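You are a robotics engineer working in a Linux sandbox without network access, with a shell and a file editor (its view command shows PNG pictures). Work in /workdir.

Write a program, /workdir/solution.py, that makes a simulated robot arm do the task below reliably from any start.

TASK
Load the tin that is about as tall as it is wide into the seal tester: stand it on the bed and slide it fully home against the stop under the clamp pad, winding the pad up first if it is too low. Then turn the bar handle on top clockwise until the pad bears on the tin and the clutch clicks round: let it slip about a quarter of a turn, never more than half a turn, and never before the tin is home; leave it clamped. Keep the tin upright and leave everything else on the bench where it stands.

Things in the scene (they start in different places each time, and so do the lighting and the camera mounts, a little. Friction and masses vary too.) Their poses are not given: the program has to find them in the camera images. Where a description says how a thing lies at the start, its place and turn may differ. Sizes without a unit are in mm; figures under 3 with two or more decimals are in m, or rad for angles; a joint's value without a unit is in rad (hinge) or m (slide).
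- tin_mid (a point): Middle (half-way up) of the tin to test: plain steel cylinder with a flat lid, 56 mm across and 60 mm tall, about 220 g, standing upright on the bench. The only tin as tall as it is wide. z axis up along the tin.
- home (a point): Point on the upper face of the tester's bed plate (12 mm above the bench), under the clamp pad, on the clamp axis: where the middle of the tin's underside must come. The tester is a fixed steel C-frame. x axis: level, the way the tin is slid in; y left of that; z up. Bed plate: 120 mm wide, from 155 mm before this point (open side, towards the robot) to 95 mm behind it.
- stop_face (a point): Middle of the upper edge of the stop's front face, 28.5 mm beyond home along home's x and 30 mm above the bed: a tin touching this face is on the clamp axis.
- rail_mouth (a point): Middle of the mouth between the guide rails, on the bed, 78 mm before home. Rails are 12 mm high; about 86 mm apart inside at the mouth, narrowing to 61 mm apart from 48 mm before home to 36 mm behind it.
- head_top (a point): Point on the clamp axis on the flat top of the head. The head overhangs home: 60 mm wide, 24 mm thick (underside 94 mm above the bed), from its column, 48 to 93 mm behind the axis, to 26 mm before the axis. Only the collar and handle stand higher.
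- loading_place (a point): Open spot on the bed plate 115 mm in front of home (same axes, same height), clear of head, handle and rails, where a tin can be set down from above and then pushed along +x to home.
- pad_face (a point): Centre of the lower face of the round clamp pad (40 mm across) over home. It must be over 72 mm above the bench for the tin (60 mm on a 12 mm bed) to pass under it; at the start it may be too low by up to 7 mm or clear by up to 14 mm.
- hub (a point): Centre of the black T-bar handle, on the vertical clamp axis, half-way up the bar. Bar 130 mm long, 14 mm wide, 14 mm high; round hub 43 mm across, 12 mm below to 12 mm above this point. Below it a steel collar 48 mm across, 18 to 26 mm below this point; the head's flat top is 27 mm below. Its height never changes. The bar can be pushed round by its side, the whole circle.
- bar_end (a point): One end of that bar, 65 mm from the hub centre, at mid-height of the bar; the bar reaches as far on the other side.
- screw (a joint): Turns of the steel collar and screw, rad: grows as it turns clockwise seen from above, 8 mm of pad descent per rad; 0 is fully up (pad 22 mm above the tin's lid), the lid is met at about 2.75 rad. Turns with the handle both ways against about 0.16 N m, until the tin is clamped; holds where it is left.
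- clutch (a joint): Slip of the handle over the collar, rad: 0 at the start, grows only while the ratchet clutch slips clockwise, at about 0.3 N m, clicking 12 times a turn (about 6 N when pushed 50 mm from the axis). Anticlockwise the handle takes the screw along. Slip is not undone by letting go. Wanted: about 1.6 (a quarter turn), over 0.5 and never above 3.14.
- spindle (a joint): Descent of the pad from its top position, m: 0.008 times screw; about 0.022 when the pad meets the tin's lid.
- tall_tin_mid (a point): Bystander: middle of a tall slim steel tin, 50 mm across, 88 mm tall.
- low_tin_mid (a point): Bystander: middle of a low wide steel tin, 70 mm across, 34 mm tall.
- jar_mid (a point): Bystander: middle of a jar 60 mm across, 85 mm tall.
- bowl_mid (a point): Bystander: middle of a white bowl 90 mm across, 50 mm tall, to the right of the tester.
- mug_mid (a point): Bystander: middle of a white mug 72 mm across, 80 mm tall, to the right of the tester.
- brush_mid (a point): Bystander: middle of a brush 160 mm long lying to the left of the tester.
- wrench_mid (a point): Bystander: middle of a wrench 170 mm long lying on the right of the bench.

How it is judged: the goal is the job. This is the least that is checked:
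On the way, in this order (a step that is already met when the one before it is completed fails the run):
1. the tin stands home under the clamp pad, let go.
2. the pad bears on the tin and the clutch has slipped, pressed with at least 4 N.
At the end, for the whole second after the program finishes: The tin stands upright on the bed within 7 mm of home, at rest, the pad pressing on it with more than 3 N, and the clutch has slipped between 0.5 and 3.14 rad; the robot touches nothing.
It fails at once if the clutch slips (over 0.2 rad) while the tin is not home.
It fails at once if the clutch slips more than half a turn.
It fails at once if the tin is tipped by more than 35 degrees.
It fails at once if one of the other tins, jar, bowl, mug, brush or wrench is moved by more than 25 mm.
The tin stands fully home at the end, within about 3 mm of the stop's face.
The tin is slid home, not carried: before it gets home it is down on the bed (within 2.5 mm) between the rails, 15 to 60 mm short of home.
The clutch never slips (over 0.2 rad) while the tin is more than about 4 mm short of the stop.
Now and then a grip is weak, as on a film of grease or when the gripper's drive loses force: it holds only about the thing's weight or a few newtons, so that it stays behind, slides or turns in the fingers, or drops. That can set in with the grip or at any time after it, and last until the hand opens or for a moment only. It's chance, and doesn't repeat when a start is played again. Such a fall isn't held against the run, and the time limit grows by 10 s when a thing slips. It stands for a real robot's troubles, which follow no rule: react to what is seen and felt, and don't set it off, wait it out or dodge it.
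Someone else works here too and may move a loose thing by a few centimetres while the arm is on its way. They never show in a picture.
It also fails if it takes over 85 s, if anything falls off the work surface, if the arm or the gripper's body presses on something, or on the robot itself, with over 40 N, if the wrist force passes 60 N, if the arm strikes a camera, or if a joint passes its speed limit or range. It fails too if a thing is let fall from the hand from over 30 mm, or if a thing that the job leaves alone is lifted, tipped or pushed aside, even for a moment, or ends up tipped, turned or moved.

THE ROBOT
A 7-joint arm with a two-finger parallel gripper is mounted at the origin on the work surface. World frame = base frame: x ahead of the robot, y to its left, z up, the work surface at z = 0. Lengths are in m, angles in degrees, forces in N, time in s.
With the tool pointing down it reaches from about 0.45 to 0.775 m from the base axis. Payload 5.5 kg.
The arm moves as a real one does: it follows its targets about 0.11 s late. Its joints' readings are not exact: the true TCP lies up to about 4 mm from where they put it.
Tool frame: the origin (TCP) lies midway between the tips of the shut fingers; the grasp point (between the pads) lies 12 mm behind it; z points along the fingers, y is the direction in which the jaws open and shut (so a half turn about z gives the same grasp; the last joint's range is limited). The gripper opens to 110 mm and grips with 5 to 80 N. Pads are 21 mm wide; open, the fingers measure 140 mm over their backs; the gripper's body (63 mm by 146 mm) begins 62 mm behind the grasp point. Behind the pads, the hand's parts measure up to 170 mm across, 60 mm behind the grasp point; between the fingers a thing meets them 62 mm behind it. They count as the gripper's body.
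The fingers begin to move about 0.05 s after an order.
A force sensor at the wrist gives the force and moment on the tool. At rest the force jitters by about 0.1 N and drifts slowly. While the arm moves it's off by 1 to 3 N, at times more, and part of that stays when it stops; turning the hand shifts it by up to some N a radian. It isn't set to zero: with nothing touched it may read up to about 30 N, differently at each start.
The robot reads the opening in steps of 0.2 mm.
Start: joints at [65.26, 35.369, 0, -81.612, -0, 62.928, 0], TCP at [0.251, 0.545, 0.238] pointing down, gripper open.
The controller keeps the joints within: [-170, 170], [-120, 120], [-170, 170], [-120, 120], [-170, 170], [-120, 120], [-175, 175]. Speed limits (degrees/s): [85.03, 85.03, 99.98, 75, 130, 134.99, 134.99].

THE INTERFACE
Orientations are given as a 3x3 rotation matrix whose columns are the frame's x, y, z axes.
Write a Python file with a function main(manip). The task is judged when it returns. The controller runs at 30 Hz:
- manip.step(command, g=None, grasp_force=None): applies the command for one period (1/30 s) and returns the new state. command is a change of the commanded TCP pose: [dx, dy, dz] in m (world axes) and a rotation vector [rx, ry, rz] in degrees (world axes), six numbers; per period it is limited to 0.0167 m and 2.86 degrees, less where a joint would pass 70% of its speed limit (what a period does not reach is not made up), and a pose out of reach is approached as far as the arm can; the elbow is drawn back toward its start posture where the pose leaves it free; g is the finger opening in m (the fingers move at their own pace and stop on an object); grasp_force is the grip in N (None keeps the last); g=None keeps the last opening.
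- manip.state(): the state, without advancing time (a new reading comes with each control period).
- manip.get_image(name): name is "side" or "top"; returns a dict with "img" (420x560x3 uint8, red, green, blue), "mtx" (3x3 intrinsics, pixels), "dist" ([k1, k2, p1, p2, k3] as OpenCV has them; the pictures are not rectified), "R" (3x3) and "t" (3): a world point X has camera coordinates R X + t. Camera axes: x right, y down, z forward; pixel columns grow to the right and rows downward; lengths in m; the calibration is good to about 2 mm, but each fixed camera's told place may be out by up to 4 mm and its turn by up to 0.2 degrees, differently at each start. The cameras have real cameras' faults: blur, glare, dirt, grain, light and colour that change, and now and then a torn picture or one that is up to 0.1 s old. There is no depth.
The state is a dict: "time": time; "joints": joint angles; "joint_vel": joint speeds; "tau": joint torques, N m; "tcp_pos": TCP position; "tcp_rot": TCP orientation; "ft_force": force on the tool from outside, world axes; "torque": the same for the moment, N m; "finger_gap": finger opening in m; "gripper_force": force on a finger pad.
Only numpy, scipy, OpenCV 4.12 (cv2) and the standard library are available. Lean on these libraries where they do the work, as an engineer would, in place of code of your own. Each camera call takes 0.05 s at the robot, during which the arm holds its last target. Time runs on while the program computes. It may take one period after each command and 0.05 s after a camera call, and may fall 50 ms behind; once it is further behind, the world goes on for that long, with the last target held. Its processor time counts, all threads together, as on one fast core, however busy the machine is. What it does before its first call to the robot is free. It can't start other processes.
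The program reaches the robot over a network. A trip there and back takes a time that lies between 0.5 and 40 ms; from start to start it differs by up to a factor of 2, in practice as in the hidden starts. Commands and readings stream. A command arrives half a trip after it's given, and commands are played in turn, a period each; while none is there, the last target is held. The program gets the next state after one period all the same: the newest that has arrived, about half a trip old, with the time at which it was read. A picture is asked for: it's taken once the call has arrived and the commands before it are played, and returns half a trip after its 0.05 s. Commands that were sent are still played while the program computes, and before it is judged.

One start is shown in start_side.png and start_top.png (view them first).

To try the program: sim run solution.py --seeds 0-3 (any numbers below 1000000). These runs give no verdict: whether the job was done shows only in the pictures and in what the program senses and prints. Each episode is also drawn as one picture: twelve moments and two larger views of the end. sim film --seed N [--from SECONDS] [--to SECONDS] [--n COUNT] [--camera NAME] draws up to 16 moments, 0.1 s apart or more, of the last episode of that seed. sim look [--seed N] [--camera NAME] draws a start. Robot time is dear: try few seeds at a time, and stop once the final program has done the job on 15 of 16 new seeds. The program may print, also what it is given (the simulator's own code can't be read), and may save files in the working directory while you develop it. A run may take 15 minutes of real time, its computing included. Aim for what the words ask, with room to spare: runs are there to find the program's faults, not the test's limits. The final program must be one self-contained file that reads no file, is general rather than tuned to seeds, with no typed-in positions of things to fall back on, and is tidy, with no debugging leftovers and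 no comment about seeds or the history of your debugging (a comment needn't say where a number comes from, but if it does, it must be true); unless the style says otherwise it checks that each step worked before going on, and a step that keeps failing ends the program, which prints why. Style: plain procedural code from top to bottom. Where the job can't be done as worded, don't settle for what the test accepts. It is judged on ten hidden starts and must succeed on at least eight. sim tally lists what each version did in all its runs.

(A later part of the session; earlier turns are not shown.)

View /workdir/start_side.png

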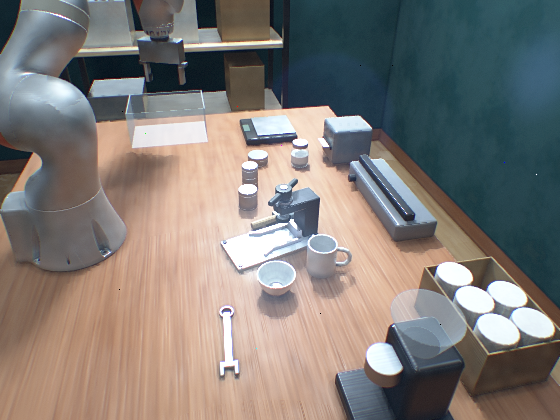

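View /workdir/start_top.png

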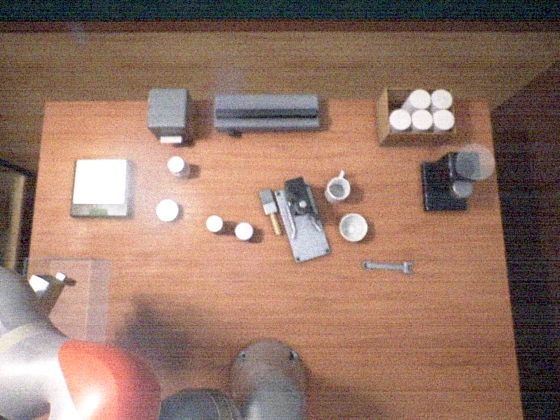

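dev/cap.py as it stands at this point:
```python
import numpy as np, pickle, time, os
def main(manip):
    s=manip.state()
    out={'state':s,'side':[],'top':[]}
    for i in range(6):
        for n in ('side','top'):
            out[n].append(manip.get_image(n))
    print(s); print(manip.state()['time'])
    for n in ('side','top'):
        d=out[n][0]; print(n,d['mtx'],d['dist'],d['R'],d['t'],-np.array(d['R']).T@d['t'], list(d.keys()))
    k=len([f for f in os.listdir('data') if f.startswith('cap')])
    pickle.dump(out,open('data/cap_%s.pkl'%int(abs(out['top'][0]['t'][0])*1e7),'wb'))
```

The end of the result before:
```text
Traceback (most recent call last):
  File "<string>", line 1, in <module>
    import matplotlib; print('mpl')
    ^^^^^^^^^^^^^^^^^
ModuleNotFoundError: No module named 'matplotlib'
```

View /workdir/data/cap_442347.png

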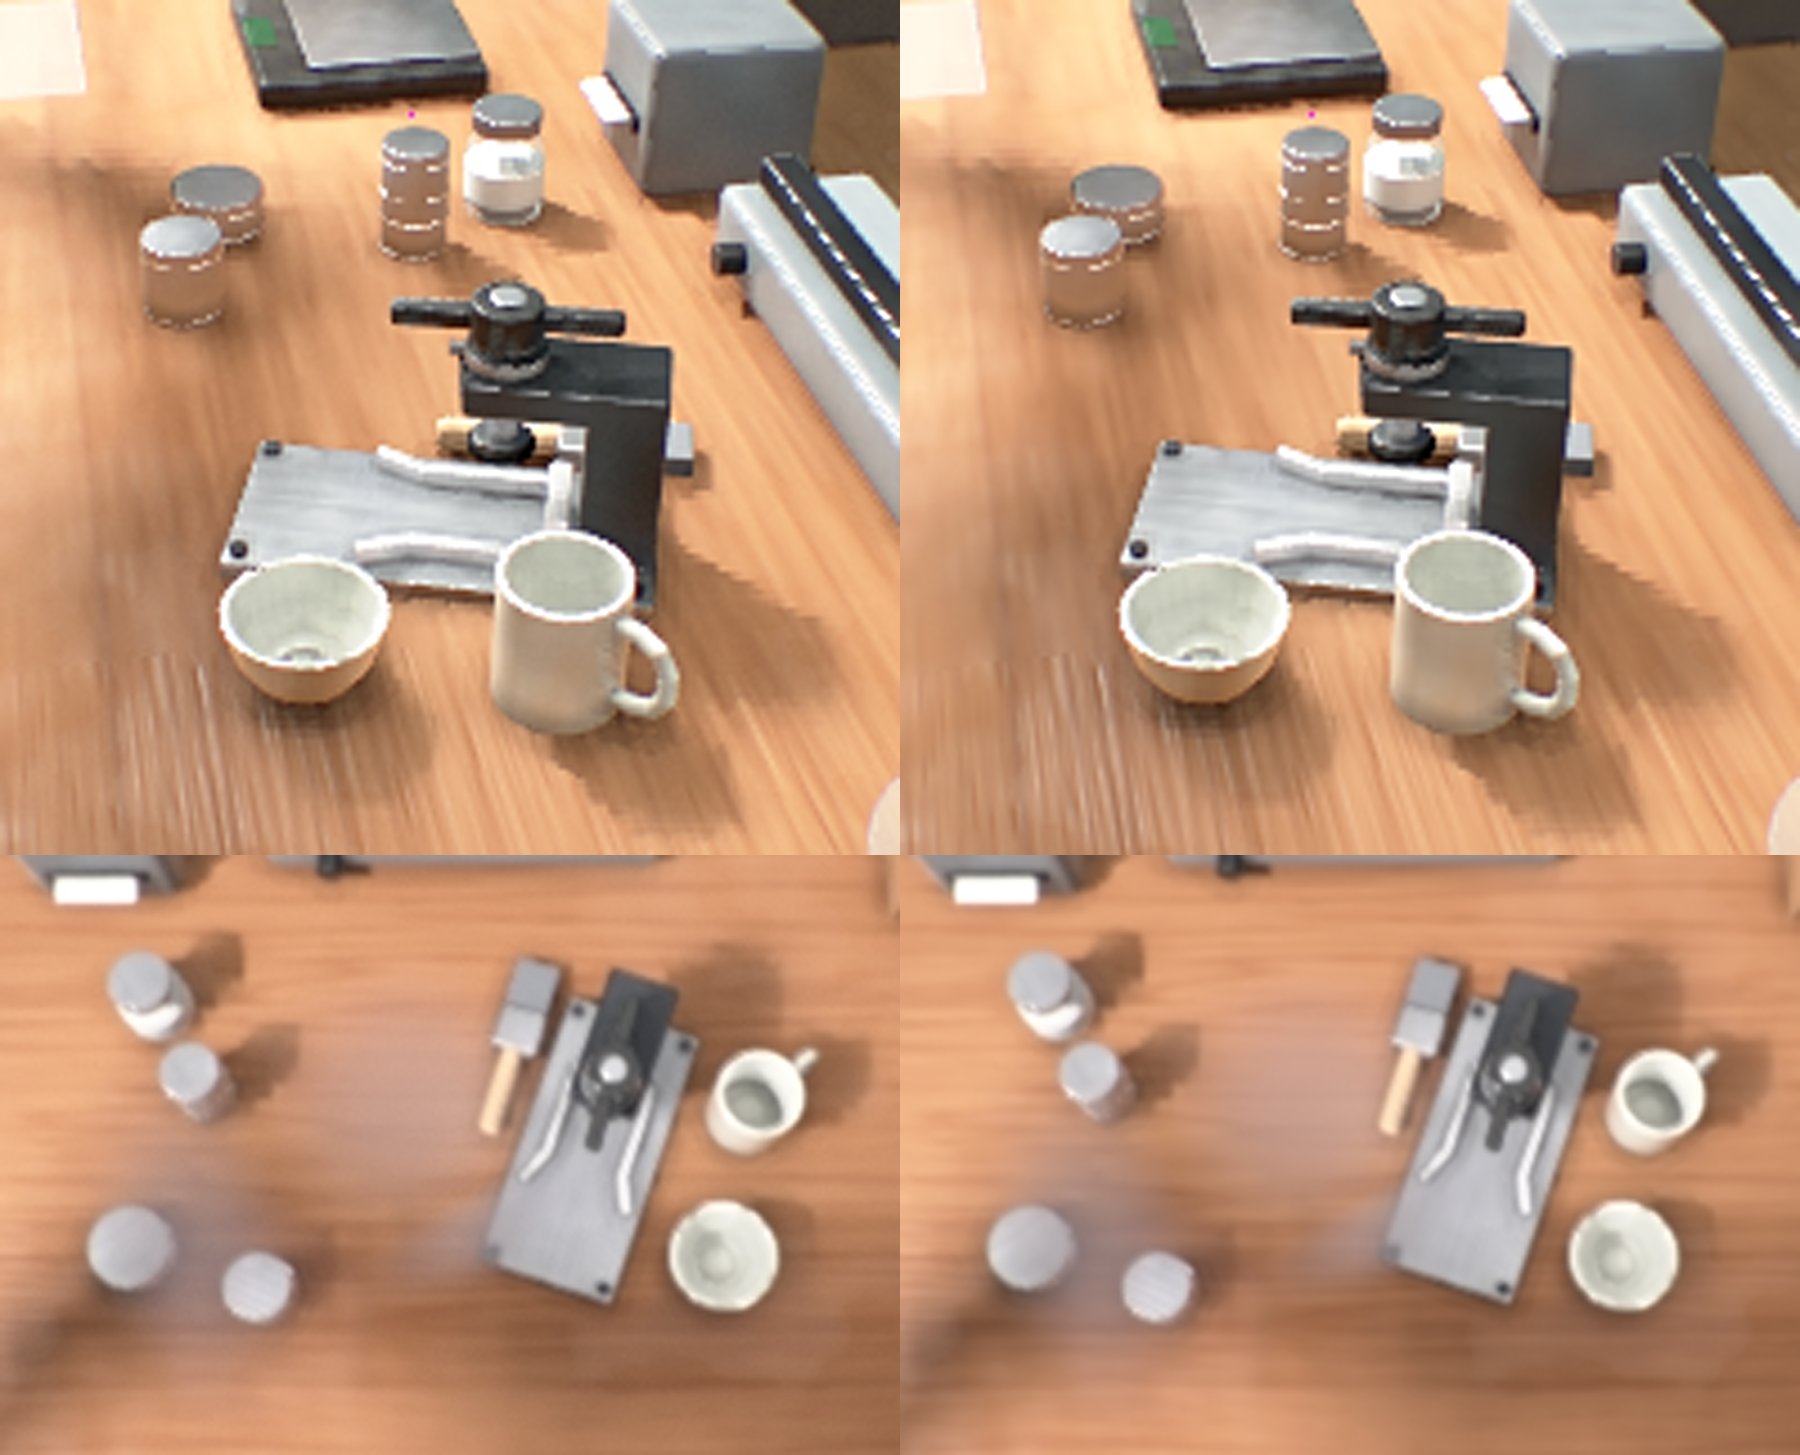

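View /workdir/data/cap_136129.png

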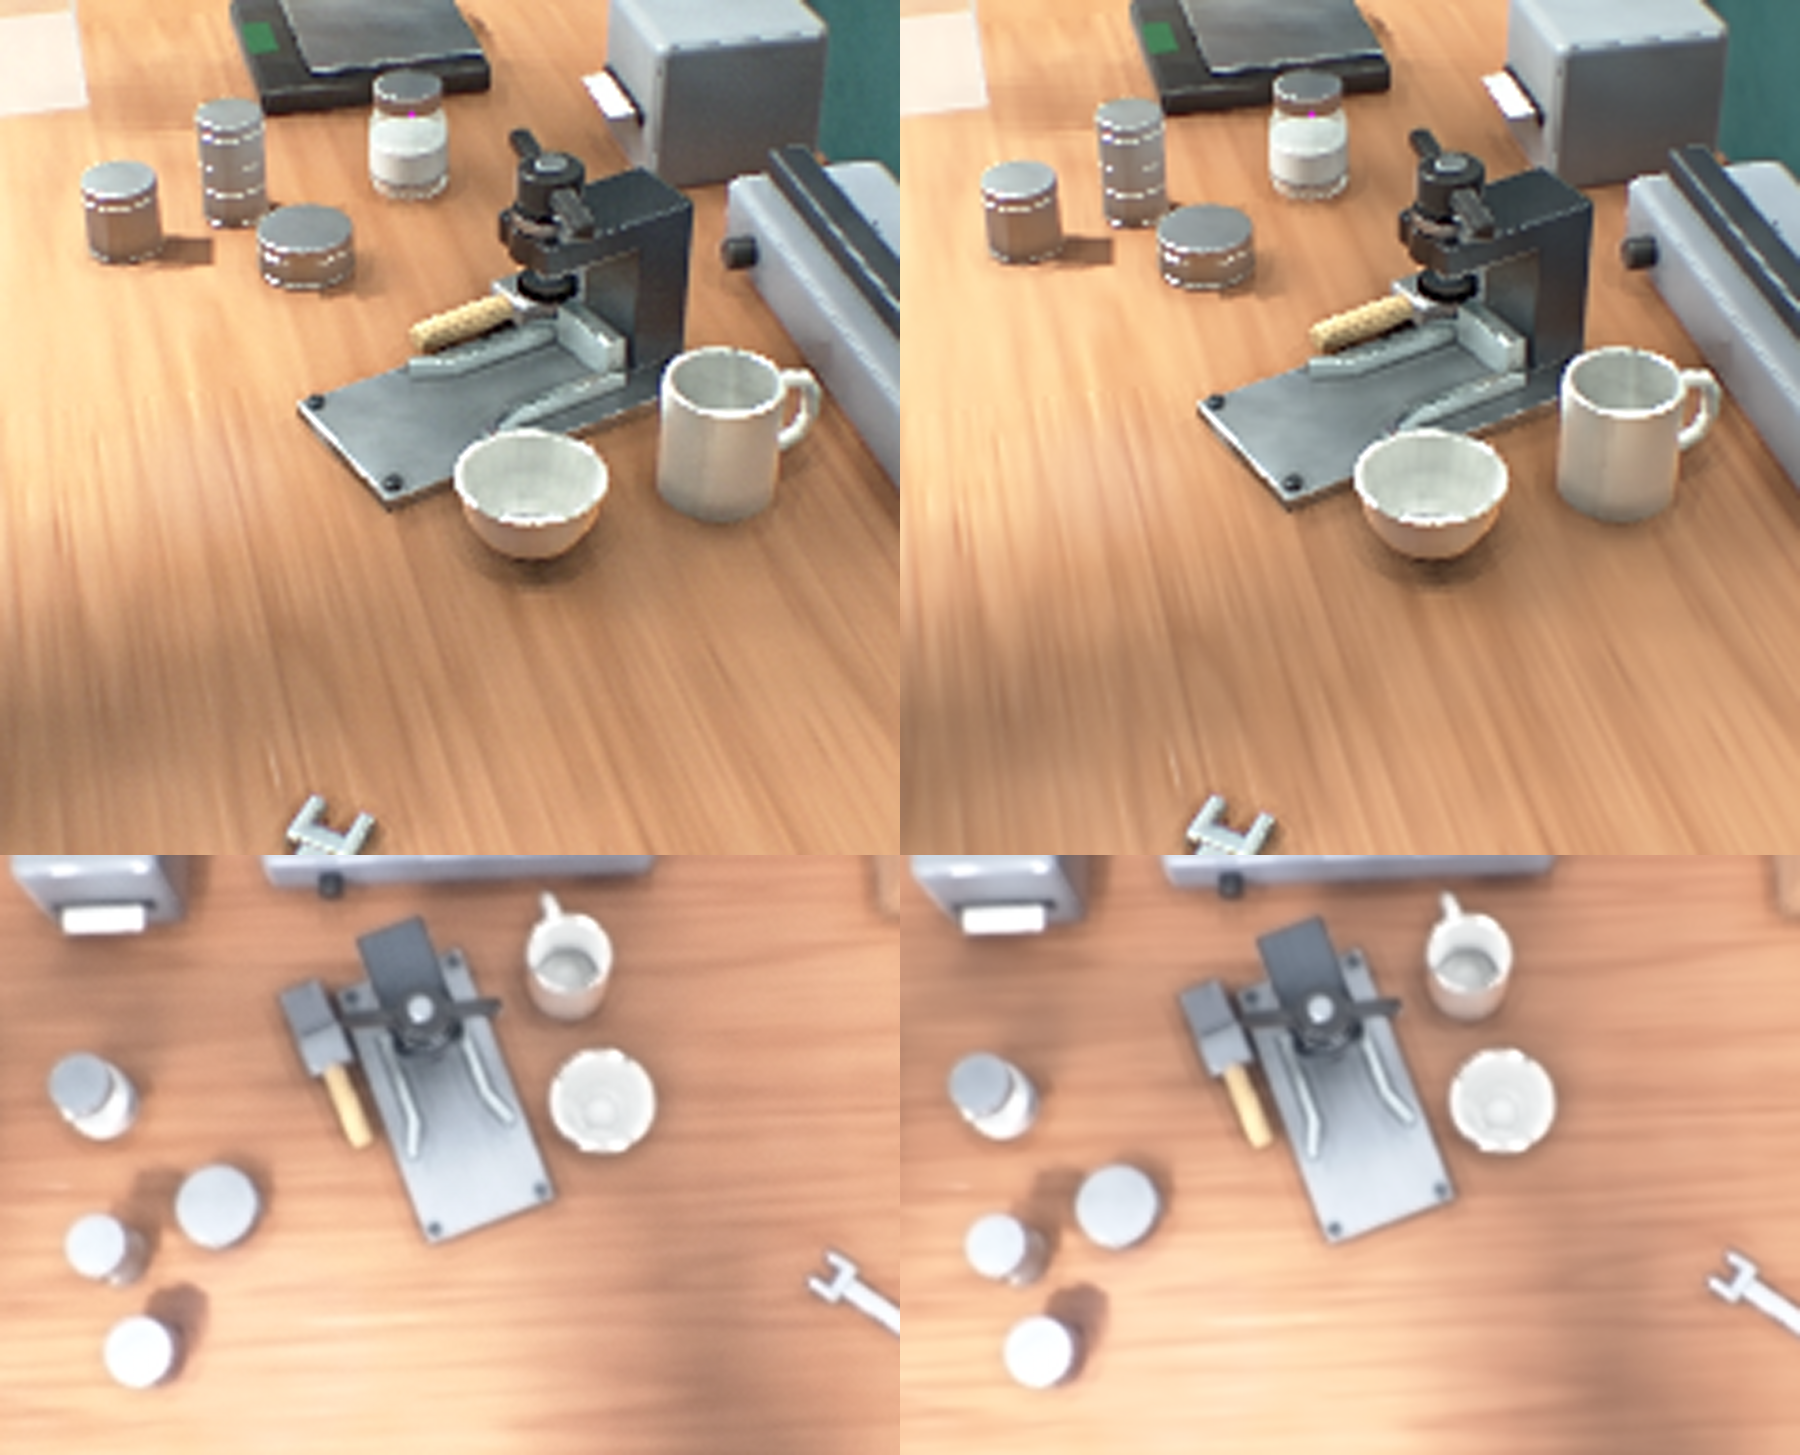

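```bash
cd /workdir; cat > dev/cap.py <<'E'
import numpy as np, pickle, time, os
def main(manip):
    s=manip.state()
    out={'state':s,'side':[],'top':[]}
    for i in range(3):
        for n in ('side','top'):
            out[n].append(manip.get_image(n))
    f='data/cap_%s.pkl'%int(abs(out['top'][0]['t'][0])*1e7)
    pickle.dump(out,open(f,'wb')); print(f)
E
sim run dev/cap.py --seeds 2-23 > /tmp/o.txt; python3 - <<'E'
import re,os
t=open('/tmp/o.txt').read()
for s,f in re.findall(r'seed (\d+):.*?(data/cap_\d+.pkl)',t,re.S): os.rename(f,'data/s%03d.pkl'%int(s))
os.rename('data/cap_442347.pkl','data/s000.pkl');os.rename('data/cap_136129.pkl','data/s001.pkl')
E
rm data/*.png; cat > dev/mont.py <<'E'
import pickle,glob,cv2,numpy as np,sys
fs=sorted(glob.glob('data/s*.pkl'))
def ortho(c,z,res=0.002):
    X,Y=np.meshgrid(np.arange(0.85,0.28,-res),np.arange(0.45,-0.3,-res),indexing='ij')
    P=np.stack([X,Y,np.full_like(X,z)],-1).reshape(-1,3)
    uv=cv2.projectPoints(P,cv2.Rodrigues(np.array(c['R']))[0],np.array(c['t']),c['mtx'],np.array(c['dist']))[0].reshape(*X.shape,2).astype(np.float32)
    return uv
T=[];S=[]
for f in fs:
    d=pickle.load(open(f,'rb'))
    im=np.median([x['img'] for x in d['top']],0).astype(np.uint8)
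    o=cv2.remap(im,ortho(d['top'][0],0.012),None,cv2.INTER_CUBIC)
    cv2.putText(o,f[6:9],(5,20),0,0.6,(0,0,255),2);T.append(o)
    im=np.median([x['img'] for x in d['side']],0).astype(np.uint8)
    o=cv2.resize(im[115:305,180:380],None,fx=2.2,fy=2.2,interpolation=cv2.INTER_CUBIC)
    cv2.putText(o,f[6:9],(5,20),0,0.6,(0,0,255),2);S.append(o)
g=lambda L,n:np.vstack([np.hstack(L[i:i+n]) for i in range(0,len(L),n)])[...,::-1]
cv2.imwrite('/tmp/T.png',g(T,4));cv2.imwrite('/tmp/S0.png',g(S[:12],4));cv2.imwrite('/tmp/S1.png',g(S[12:24],4))
E
python3 dev/mont.py
```

View /tmp/T.png

View /tmp/S0.png

View /tmp/S1.png

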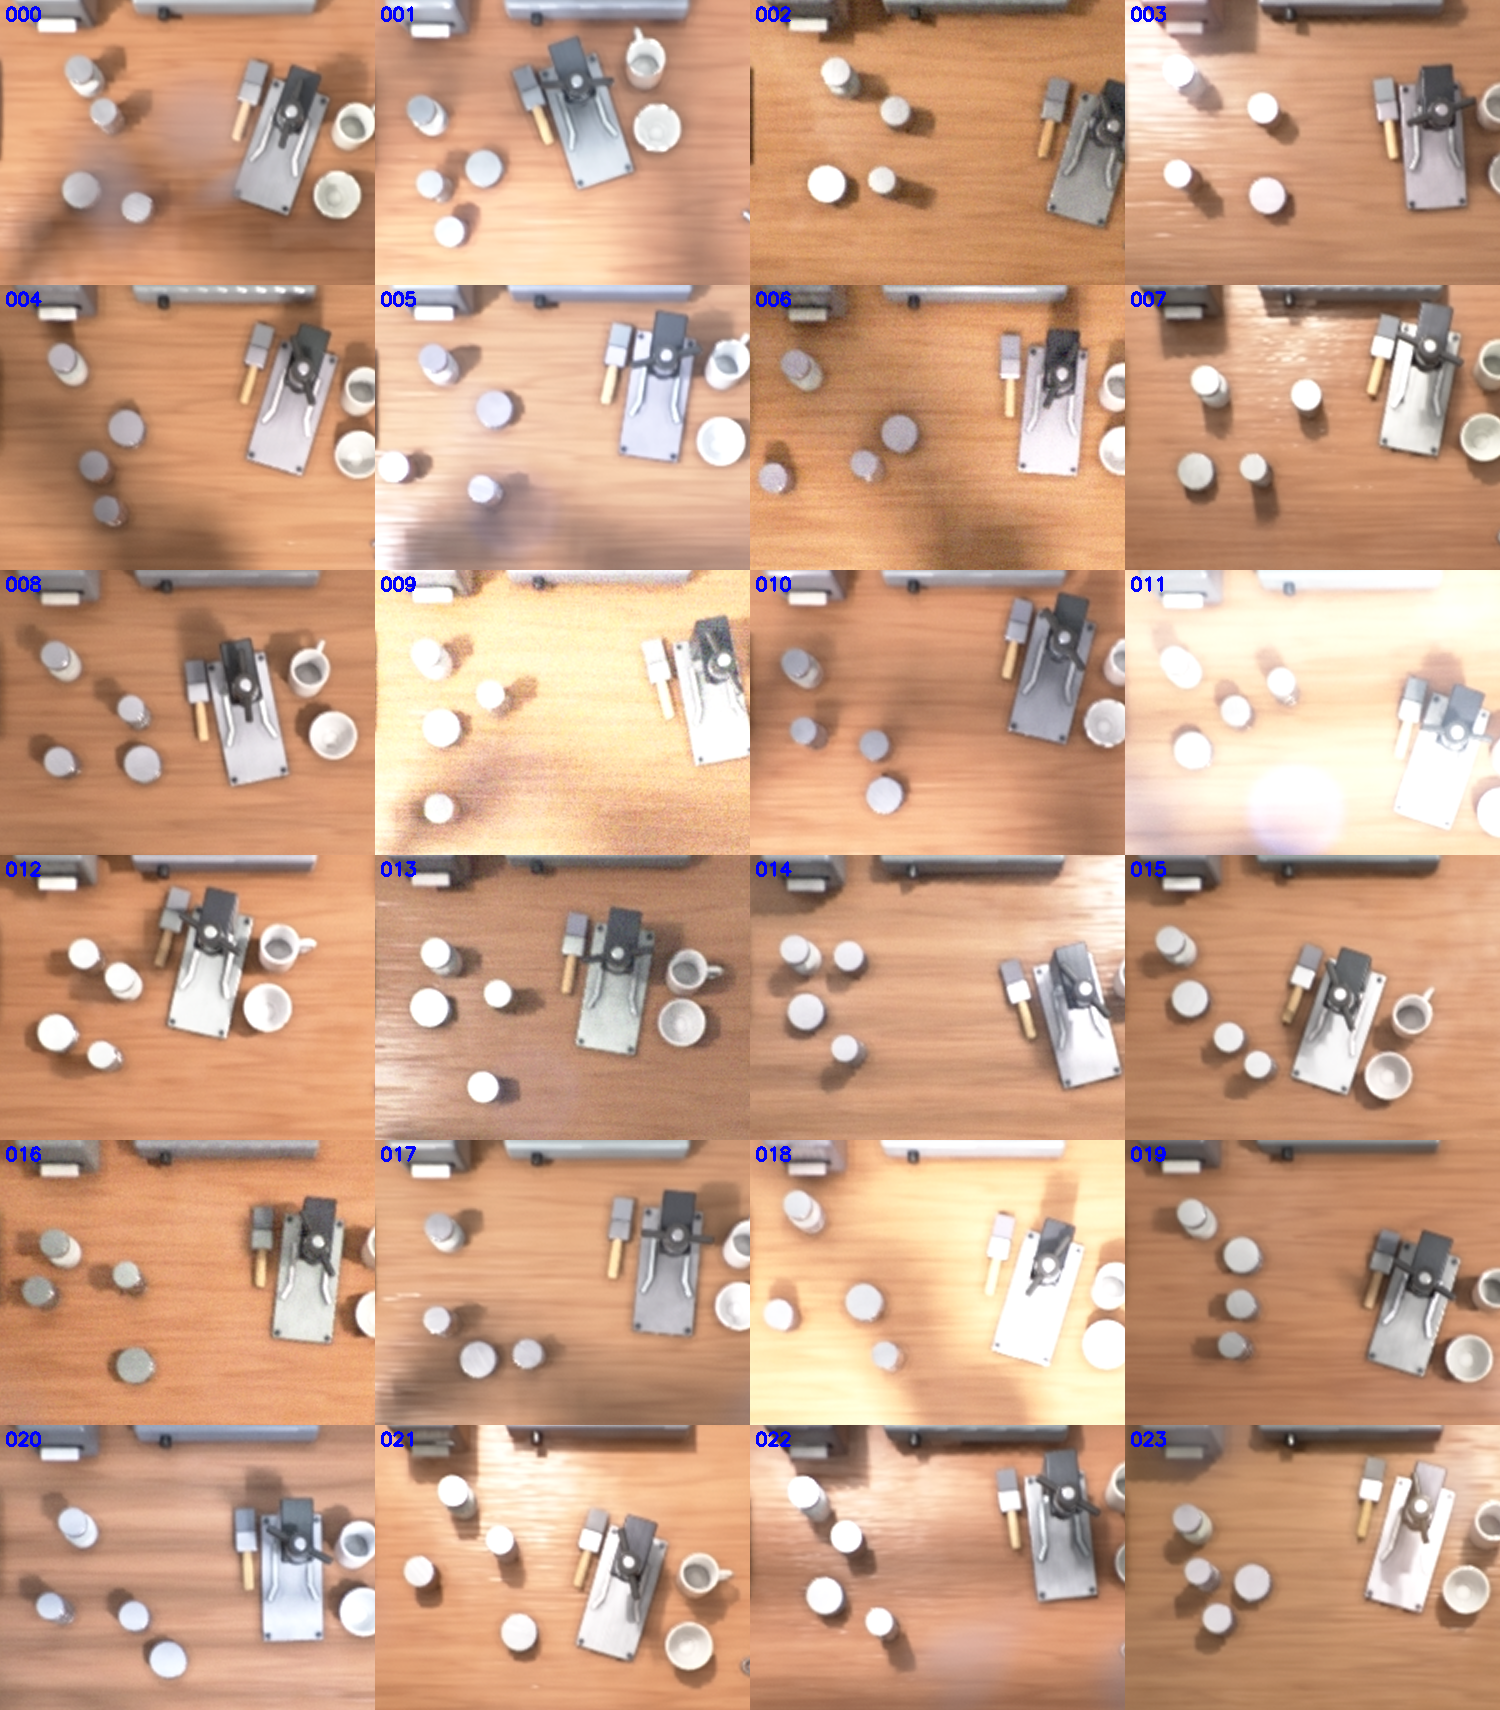

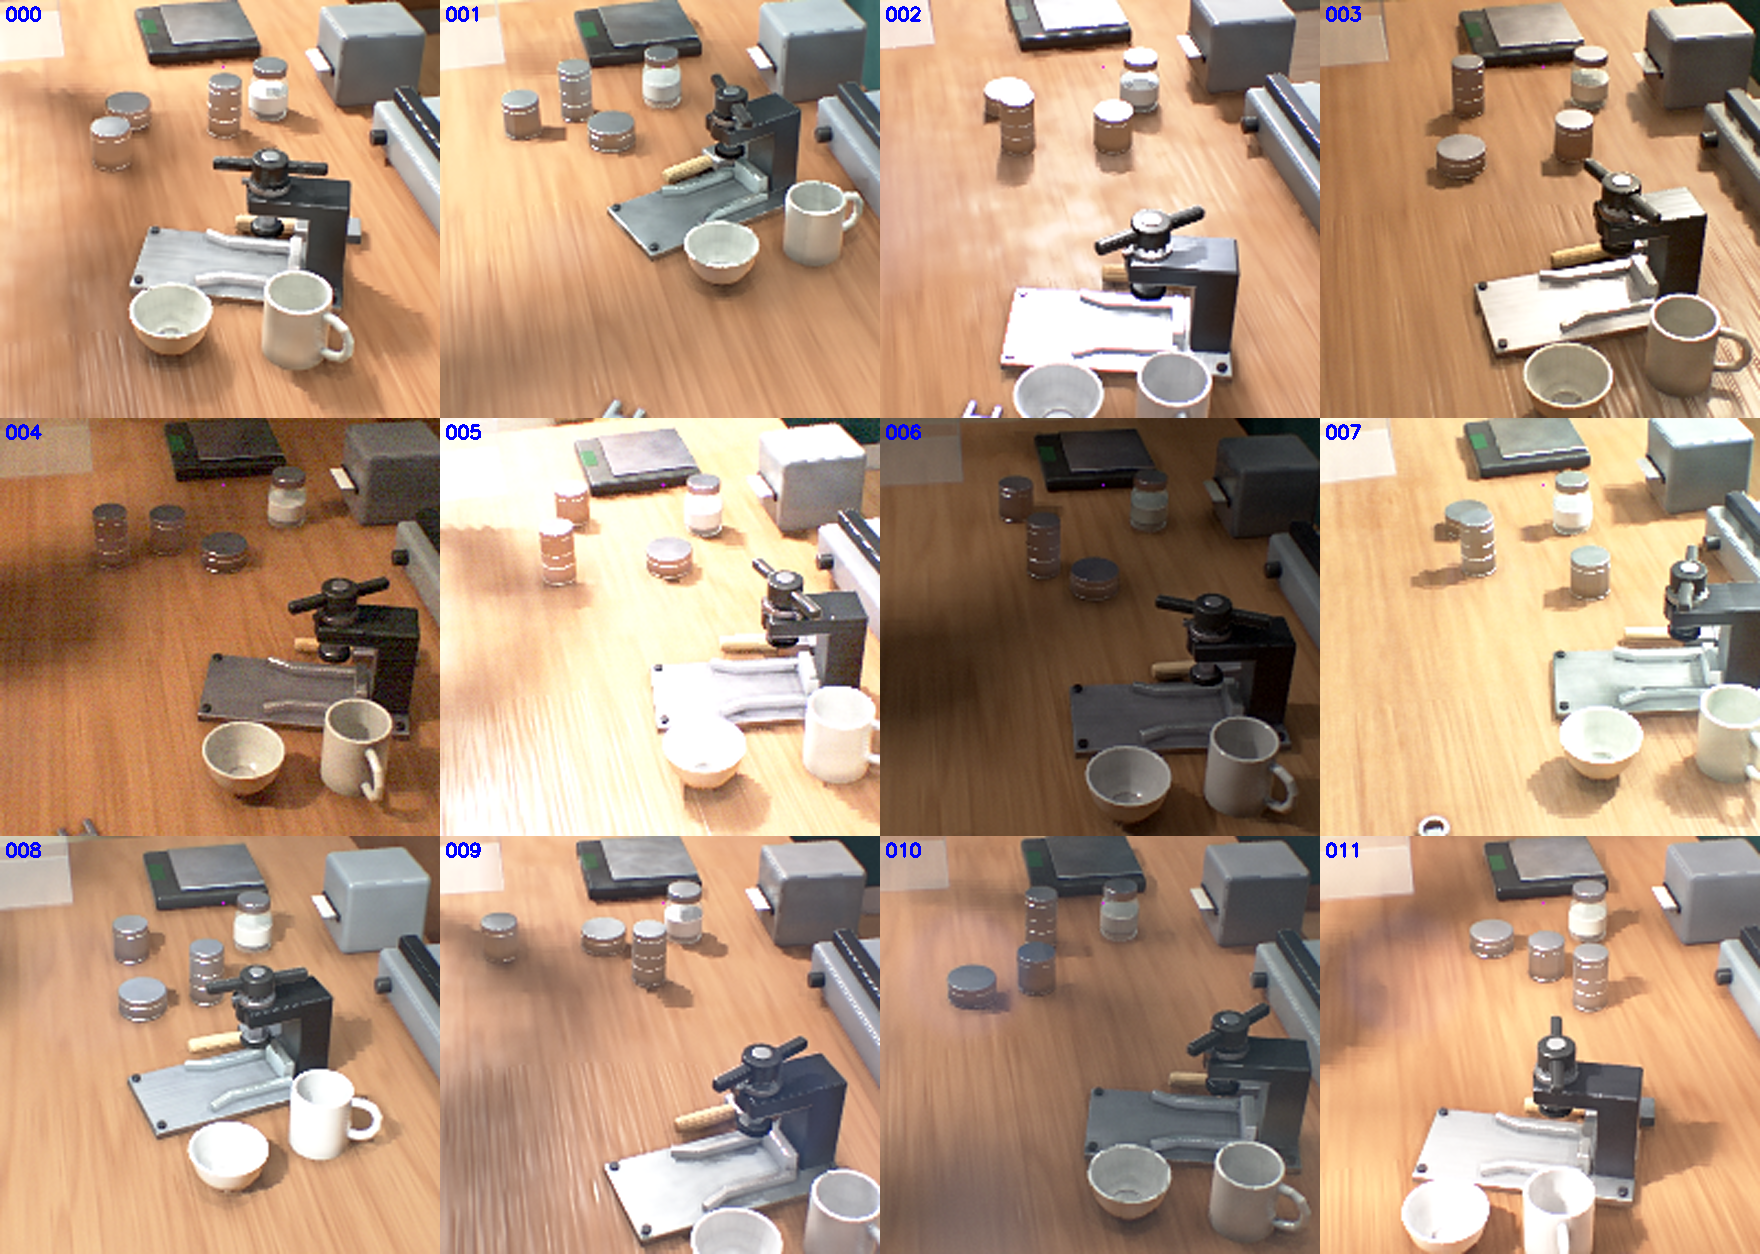

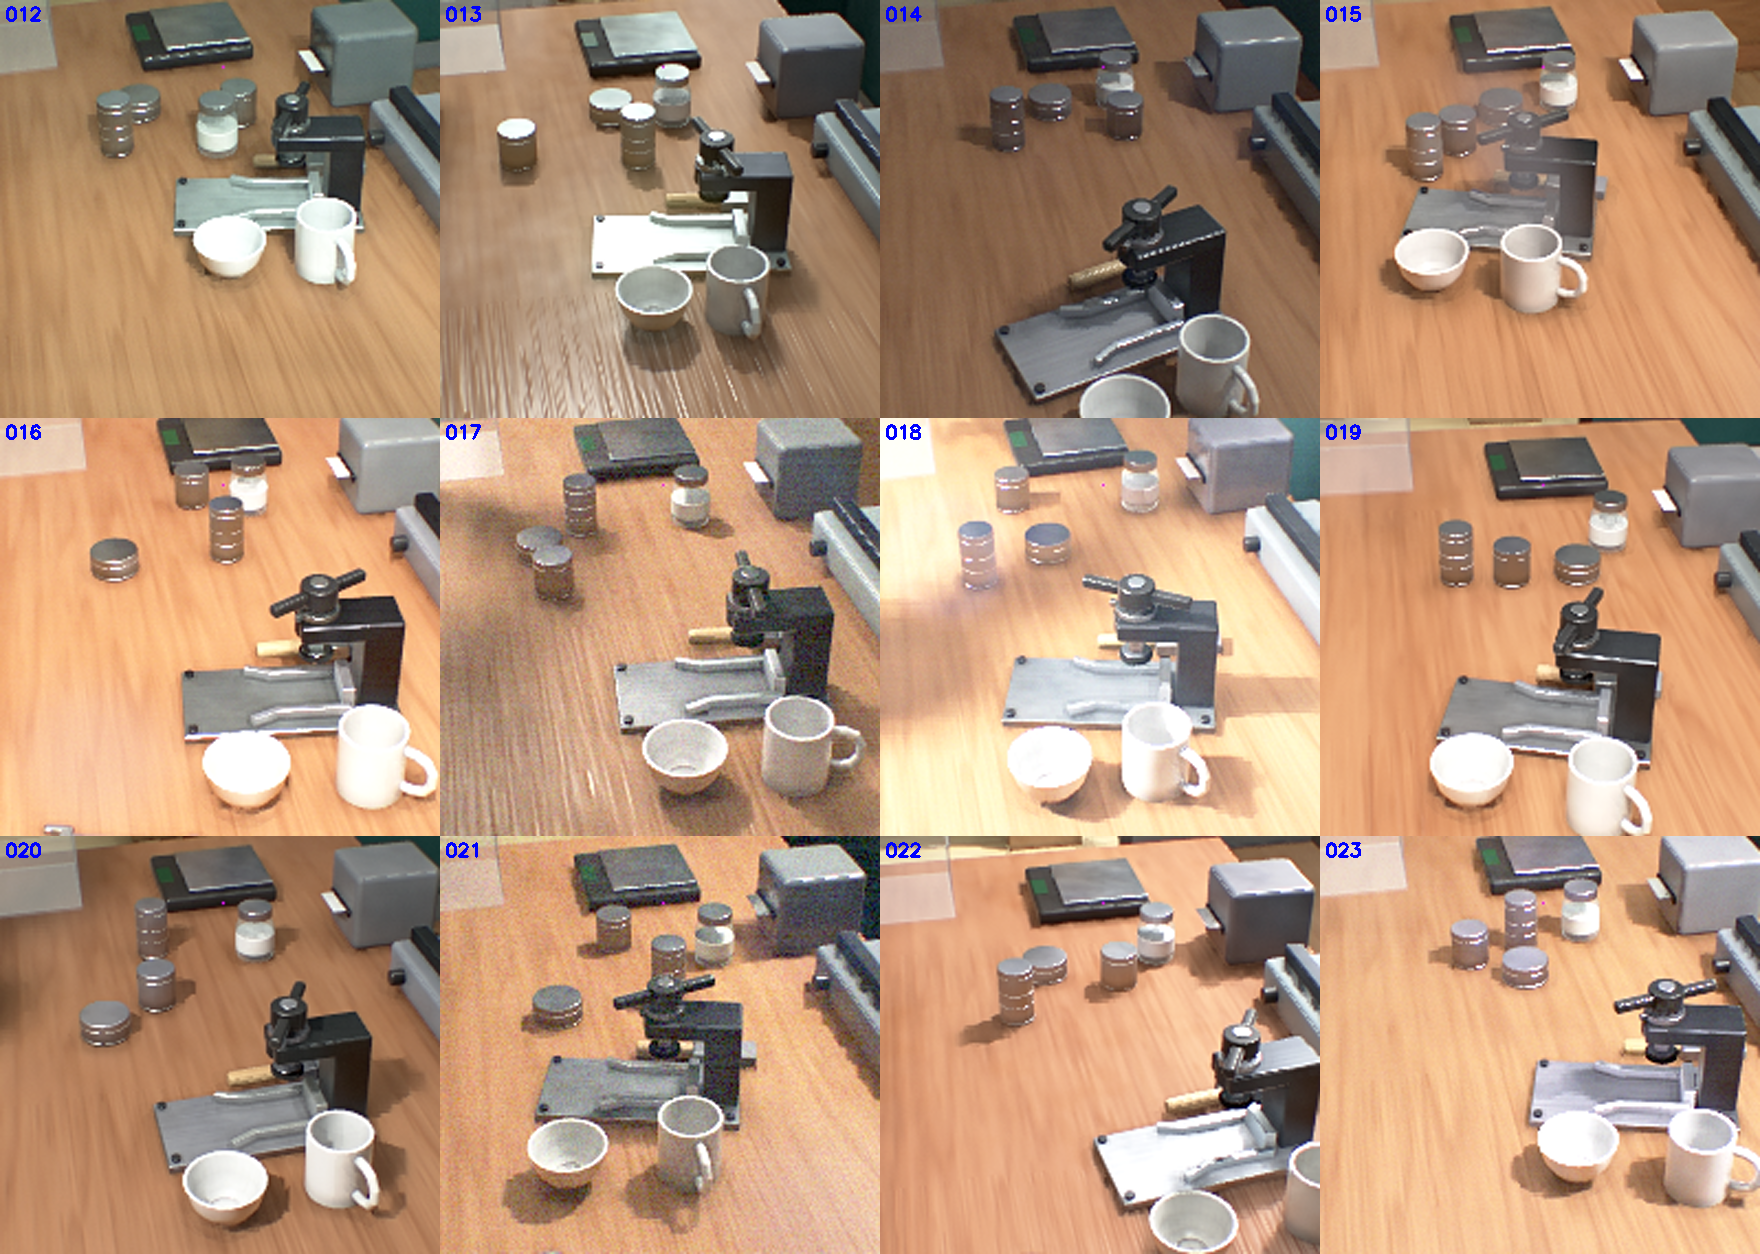

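```bash
cd /workdir; cat > dev/vis.py <<'E'
import cv2
import numpy as np
from scipy import ndimage, optimize
from scipy.spatial.transform import Rotation
cv2.setNumThreads(1)
MM=0.001
ZOOM=2
UP=np.array([0,0,1.])

def turn(a):
    return Rotation.from_rotvec([0,0,a]).as_matrix()

def make_view(shots):
    cam=shots[0]
    img=np.median([s['img'] for s in shots],axis=0).astype(np.float32)
    K=np.diag([ZOOM,ZOOM,1.])@cam['mtx']
    size=(img.shape[1]*ZOOM,img.shape[0]*ZOOM)
    maps=cv2.initUndistortRectifyMap(cam['mtx'],cam['dist'],None,K,size,cv2.CV_32FC1)
    img=cv2.GaussianBlur(cv2.remap(img,*maps,cv2.INTER_CUBIC),(0,0),1.0)
    log=cv2.log(np.maximum(img,0)+25)
    grey=cv2.GaussianBlur(log[...,2]-log[...,0],(0,0),1.0)
    light=cv2.transform(log,np.full((1,3),1/3))
    def grad(a): return cv2.Sobel(a,-1,1,0,scale=1/8),cv2.Sobel(a,-1,0,1,scale=1/8)
    def scale(m): return m+1.5*cv2.blur(m,(31,31))+0.002
    lx,ly=grad(light); gx,gy=grad(grey)
    xx,yy,xy=lx*lx+gx*gx,ly*ly+gy*gy,lx*ly+gx*gy
    m=np.sqrt(xx+yy)+1e-6
    n=m*scale(m); ng=scale(cv2.magnitude(gx,gy)); nl=scale(cv2.magnitude(lx,ly))
    return dict(P=K@np.c_[cam['R'],cam['t']],eye=-cam['R'].T@cam['t'],img=img,
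      edge=cv2.merge([(xx-yy)/n,2*xy/n]),grey=cv2.merge([gx/ng,gy/ng]),light=cv2.merge([lx/nl,ly/nl]))

def project(view,pts):
    h=pts@view['P'][:,:3].T+view['P'][:,3]
    return h[...,:2]/h[...,2:]

def support(view,field,model,shifts=np.zeros((1,3))):
    """model: N x 2 x 3 short segments"""
    ends=project(view,model)
    d=ends[:,1]-ends[:,0]
    a=np.arctan2(d[:,0],-d[:,1])*(2 if field=='edge' else 1)
    mid=model.mean(axis=(0,1))
    uv=ends.mean(1)+(project(view,mid+shifts)-project(view,mid))[:,None]
    f=cv2.remap(view[field],uv.astype(np.float32),None,cv2.INTER_LINEAR)
    return f.reshape(len(shifts),-1)@np.c_[np.cos(a),np.sin(a)].ravel()/len(a)

def line(*corners,step=5):
    out=[]
    for a,b in zip(corners,corners[1:]):
        p=np.linspace(a,b,2+int(np.linalg.norm(np.subtract(b,a))/step))
        out.append(np.stack([p[:-1],p[1:]],1))
    return np.concatenate(out)*MM

def arc(r,z,a0=0,a1=2*np.pi,n=32,at=(0,0)):
    a=np.linspace(a0,a1,n+1)
    p=np.c_[at[0]+r*np.cos(a),at[1]+r*np.sin(a),np.full(n+1,z)]*MM
    return np.stack([p[:-1],p[1:]],1)

def place(model,pose):
    return model@turn(pose[2]).T+[pose[0],pose[1],0]

BED=line((-155,-60,12),(95,-60,12),(95,60,12),(-155,60,12),(-155,-60,12))
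BOLTS=np.concatenate([arc(6,14,n=10,at=(x,y)) for x in(-143,83) for y in(-48,48)])
SOLIDS=np.array([[(-26,-30,106),(93,30,130)],[(48,-30,12),(93,30,106)],[(-19,-19,130),(19,19,168)],[(-155,-60,0),(95,60,11.5)]])*MM
def frame_edges():
    e=[BED,BOLTS,arc(21.5,169),arc(10,170,n=24)]
    for y in(-30,30):
        e.append(line((0,y,130),(93,y,130),(93,y,12),(48,y,12),(48,y,106),(0,y,106)))
    e.append(line((93,-30,130),(93,30,130)))
    e.append(line((-155,60,0),(-155,-60,0),(95,-60,0)))
    return np.concatenate(e)
FRAME=frame_edges()

def visible(view,model,pose):
    eye=turn(-pose[2])@(view['eye']-[pose[0],pose[1],0])
    p=model.mean(1)[:,None,None]
    t=(SOLIDS-p)/(eye-p)
    enter,leave=t.min(2).max(2),t.max(2).min(2)
    return model[~(leave>np.maximum(enter,0)+0.002).any(1)]

def plan_view(view,field,z,x0,y0,nx,ny,res):
    """rows = y, cols = x"""
    H=view['P']@np.array([[res,0,x0],[0,res,y0],[0,0,z],[0,0,1]])
    return cv2.warpPerspective(field,H,(nx,ny),flags=cv2.INTER_LINEAR|cv2.WARP_INVERSE_MAP)

def grid(span,step,centre=(0,0)):
    a=np.arange(-span,span+step/2,step)
    x,y=np.meshgrid(a,a)
    return np.c_[x.ravel()+centre[0],y.ravel()+centre[1],np.zeros(x.size)]

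def fit_frame(view,pose):
    model=visible(view,FRAME,pose)
    best=(-1,None)
    sh=grid(0.016,0.002)
    for a in pose[2]+np.radians([-3,-1.5,0,1.5,3]):
        s=support(view,'edge',place(model,[pose[0],pose[1],a]),sh)
        if s.max()>best[0]: best=(s.max(),np.r_[pose[:2]+sh[s.argmax(),:2],a])
    r=optimize.minimize(lambda p:-support(view,'edge',place(model,p))[0],best[1],method='Nelder-Mead',
        options=dict(initial_simplex=best[1]+np.vstack([np.zeros(3),np.diag([.001,.001,.01])]),xatol=1e-4,fatol=1e-3))
    return -r.fun,r.x

def find_tester(views):
    top=views['top']
    sh=grid(0.2,0.005)
    sh=np.concatenate([sh+[0,-0.2,0],sh+[0,0.2,0]])
    found=[]
    coarse=dict(top,edge=cv2.GaussianBlur(top['edge'],(0,0),1.5))
    model=np.concatenate([BED[::2],BOLTS[::2]])
    for a in np.radians(np.arange(-45,46,3)):
        s=support(coarse,'edge',place(model,[0.6,0,a]),sh)
        found.append((s.max(),np.r_[sh[s.argmax(),:2]+[0.6,0],a]))
    found.sort(key=lambda f:-f[0])
    fits=[]
    for _,pose in found[:3]:
        st,pt=fit_frame(top,pose); ss,ps=fit_frame(views['side'],pt)
        fits.append((st+ss,pt,ps,st,ss))
    return max(fits,key=lambda f:f[0])
E
cat > dev/t1.py <<'E'
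import sys,glob,pickle,time; sys.path.insert(0,'dev')
from vis import *
tiles=[];res={}
for f in sorted(glob.glob('data/s*.pkl')):
    d=pickle.load(open(f,'rb')); t0=time.process_time()
    V={n:make_view(d[n]) for n in('top','side')}; t1=time.process_time()
    s,pt,ps,st,ss=find_tester(V); res[f]=(pt,ps)
    print(f[6:9],'%.2f %.2f'%(st,ss),(pt[:2]*1000).round(),'yaw %.1f'%np.degrees(pt[2]),'r %.3f bear %.0f'%(np.hypot(*pt[:2]),np.degrees(np.arctan2(pt[1],pt[0]))),'diff',((ps-pt)*[1000,1000,57.3]).round(1),'t %.2f %.2f'%(t1-t0,time.process_time()-t1))
    for n,p in(('top',pt),('side',ps)):
        v=V[n]; c=project(v,place(np.array([-.03,0,.07]),p)).astype(int); k=2
        im=cv2.resize(np.clip(v['img'][c[1]-110:c[1]+110,c[0]-110:c[0]+110],0,255).astype(np.uint8),None,fx=k,fy=k,interpolation=cv2.INTER_CUBIC)
        for q in project(v,place(visible(v,FRAME,p),p).mean(1)): cv2.circle(im,tuple((((q-c+110+.5)*k-.5)*16).astype(int)),12,(255,0,0),-1,cv2.LINE_AA,4)
        tiles.append(im)
pickle.dump(res,open('/tmp/poses.pkl','wb'))
g=lambda L,n:np.vstack([np.hstack(L[i:i+n]) for i in range(0,len(L),n)])[...,::-1]
cv2.imwrite('/tmp/a.png',g(tiles[:8]+tiles[22:24]+tiles[30:32],4))
E
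python3 dev/t1.py
```

View /tmp/a.png

```text
000 0.49 0.37 [ 585. -120.] yaw -19.5 r 0.598 bear -12 diff [-3.6 -1.7  0.5] t 0.45 6.39
001 0.47 0.30 [637.  37.] yaw 18.0 r 0.638 bear 3 diff [  5.1 -12.2  -0.5] t 0.38 6.40
002 0.42 0.38 [ 560. -243.] yaw -16.6 r 0.611 bear -23 diff [2.7 4.6 0.2] t 0.20 6.03
003 0.41 0.36 [ 590. -164.] yaw 3.5 r 0.612 bear -15 diff [-0.7 -1.3  0. ] t 0.26 5.87
004 0.49 0.35 [ 634. -142.] yaw -17.0 r 0.649 bear -13 diff [-0.8 -7.5 -0.6] t 0.29 5.77
005 0.49 0.32 [ 657. -118.] yaw -8.9 r 0.668 bear -10 diff [ 0.4  2.7 -0.4] t 0.28 5.65
006 0.49 0.36 [ 628. -158.] yaw -5.2 r 0.648 bear -14 diff [ 4.2  3.1 -0.6] t 0.26 6.31
007 0.45 0.36 [ 672. -145.] yaw -10.9 r 0.687 bear -12 diff [-2.5  1.2 -0.5] t 0.27 5.62
008 0.49 0.35 [582. -39.] yaw 11.3 r 0.583 bear -4 diff [-0.2 -2.8 -0.2] t 0.18 6.17
009 0.43 0.34 [ 623. -221.] yaw 11.0 r 0.661 bear -20 diff [-7.3 -0.3  0.3] t 0.28 6.45
010 0.47 0.33 [ 666. -161.] yaw -14.2 r 0.685 bear -14 diff [-3.6  2.2 -0.9] t 0.23 5.84
011 0.44 0.38 [ 496. -192.] yaw -19.0 r 0.532 bear -21 diff [ 6.4  1.9 -0.1] t 0.26 6.27
012 0.43 0.31 [647.  23.] yaw -13.0 r 0.647 bear 2 diff [-2.4 -1.1 -0.5] t 0.25 4.95
013 0.46 0.39 [612. -35.] yaw -9.6 r 0.613 bear -3 diff [-7.6 -4.  -0.4] t 0.20 5.04
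014 0.43 0.35 [ 548. -197.] yaw 14.5 r 0.583 bear -20 diff [-0.2 -7.8 -0.4] t 0.26 6.50
015 0.48 0.33 [536.  15.] yaw -18.3 r 0.536 bear 2 diff [-1.  -5.1 -0.8] t 0.27 5.33
016 0.47 0.37 [ 603. -169.] yaw -6.2 r 0.627 bear -16 diff [ 3.9 -1.3 -0.9] t 0.20 5.63
017 0.45 0.30 [ 617. -138.] yaw -5.4 r 0.633 bear -13 diff [ 3.5 -5.1 -0.3] t 0.29 5.48
018 0.51 0.40 [ 563. -133.] yaw -16.7 r 0.579 bear -13 diff [ 0.9  0.6 -0.6] t 0.28 6.14
019 0.47 0.36 [ 542. -135.] yaw -17.4 r 0.559 bear -14 diff [-4.1 -5.7 -0.6] t 0.22 5.61
020 0.41 0.34 [ 575. -133.] yaw 1.1 r 0.590 bear -13 diff [-0.2 -3.4 -0.4] t 0.24 5.34
021 0.48 0.35 [543. -51.] yaw -16.8 r 0.545 bear -5 diff [ -5.8 -11.   -0.4] t 0.22 5.64
022 0.42 0.35 [ 660. -168.] yaw 6.3 r 0.681 bear -14 diff [-0.6  2.5  0.1] t 0.16 4.83
023 0.47 0.33 [ 640. -127.] yaw -15.8 r 0.653 bear -11 diff [-6.3 -4.7 -0.3] t 0.16 4.85
```

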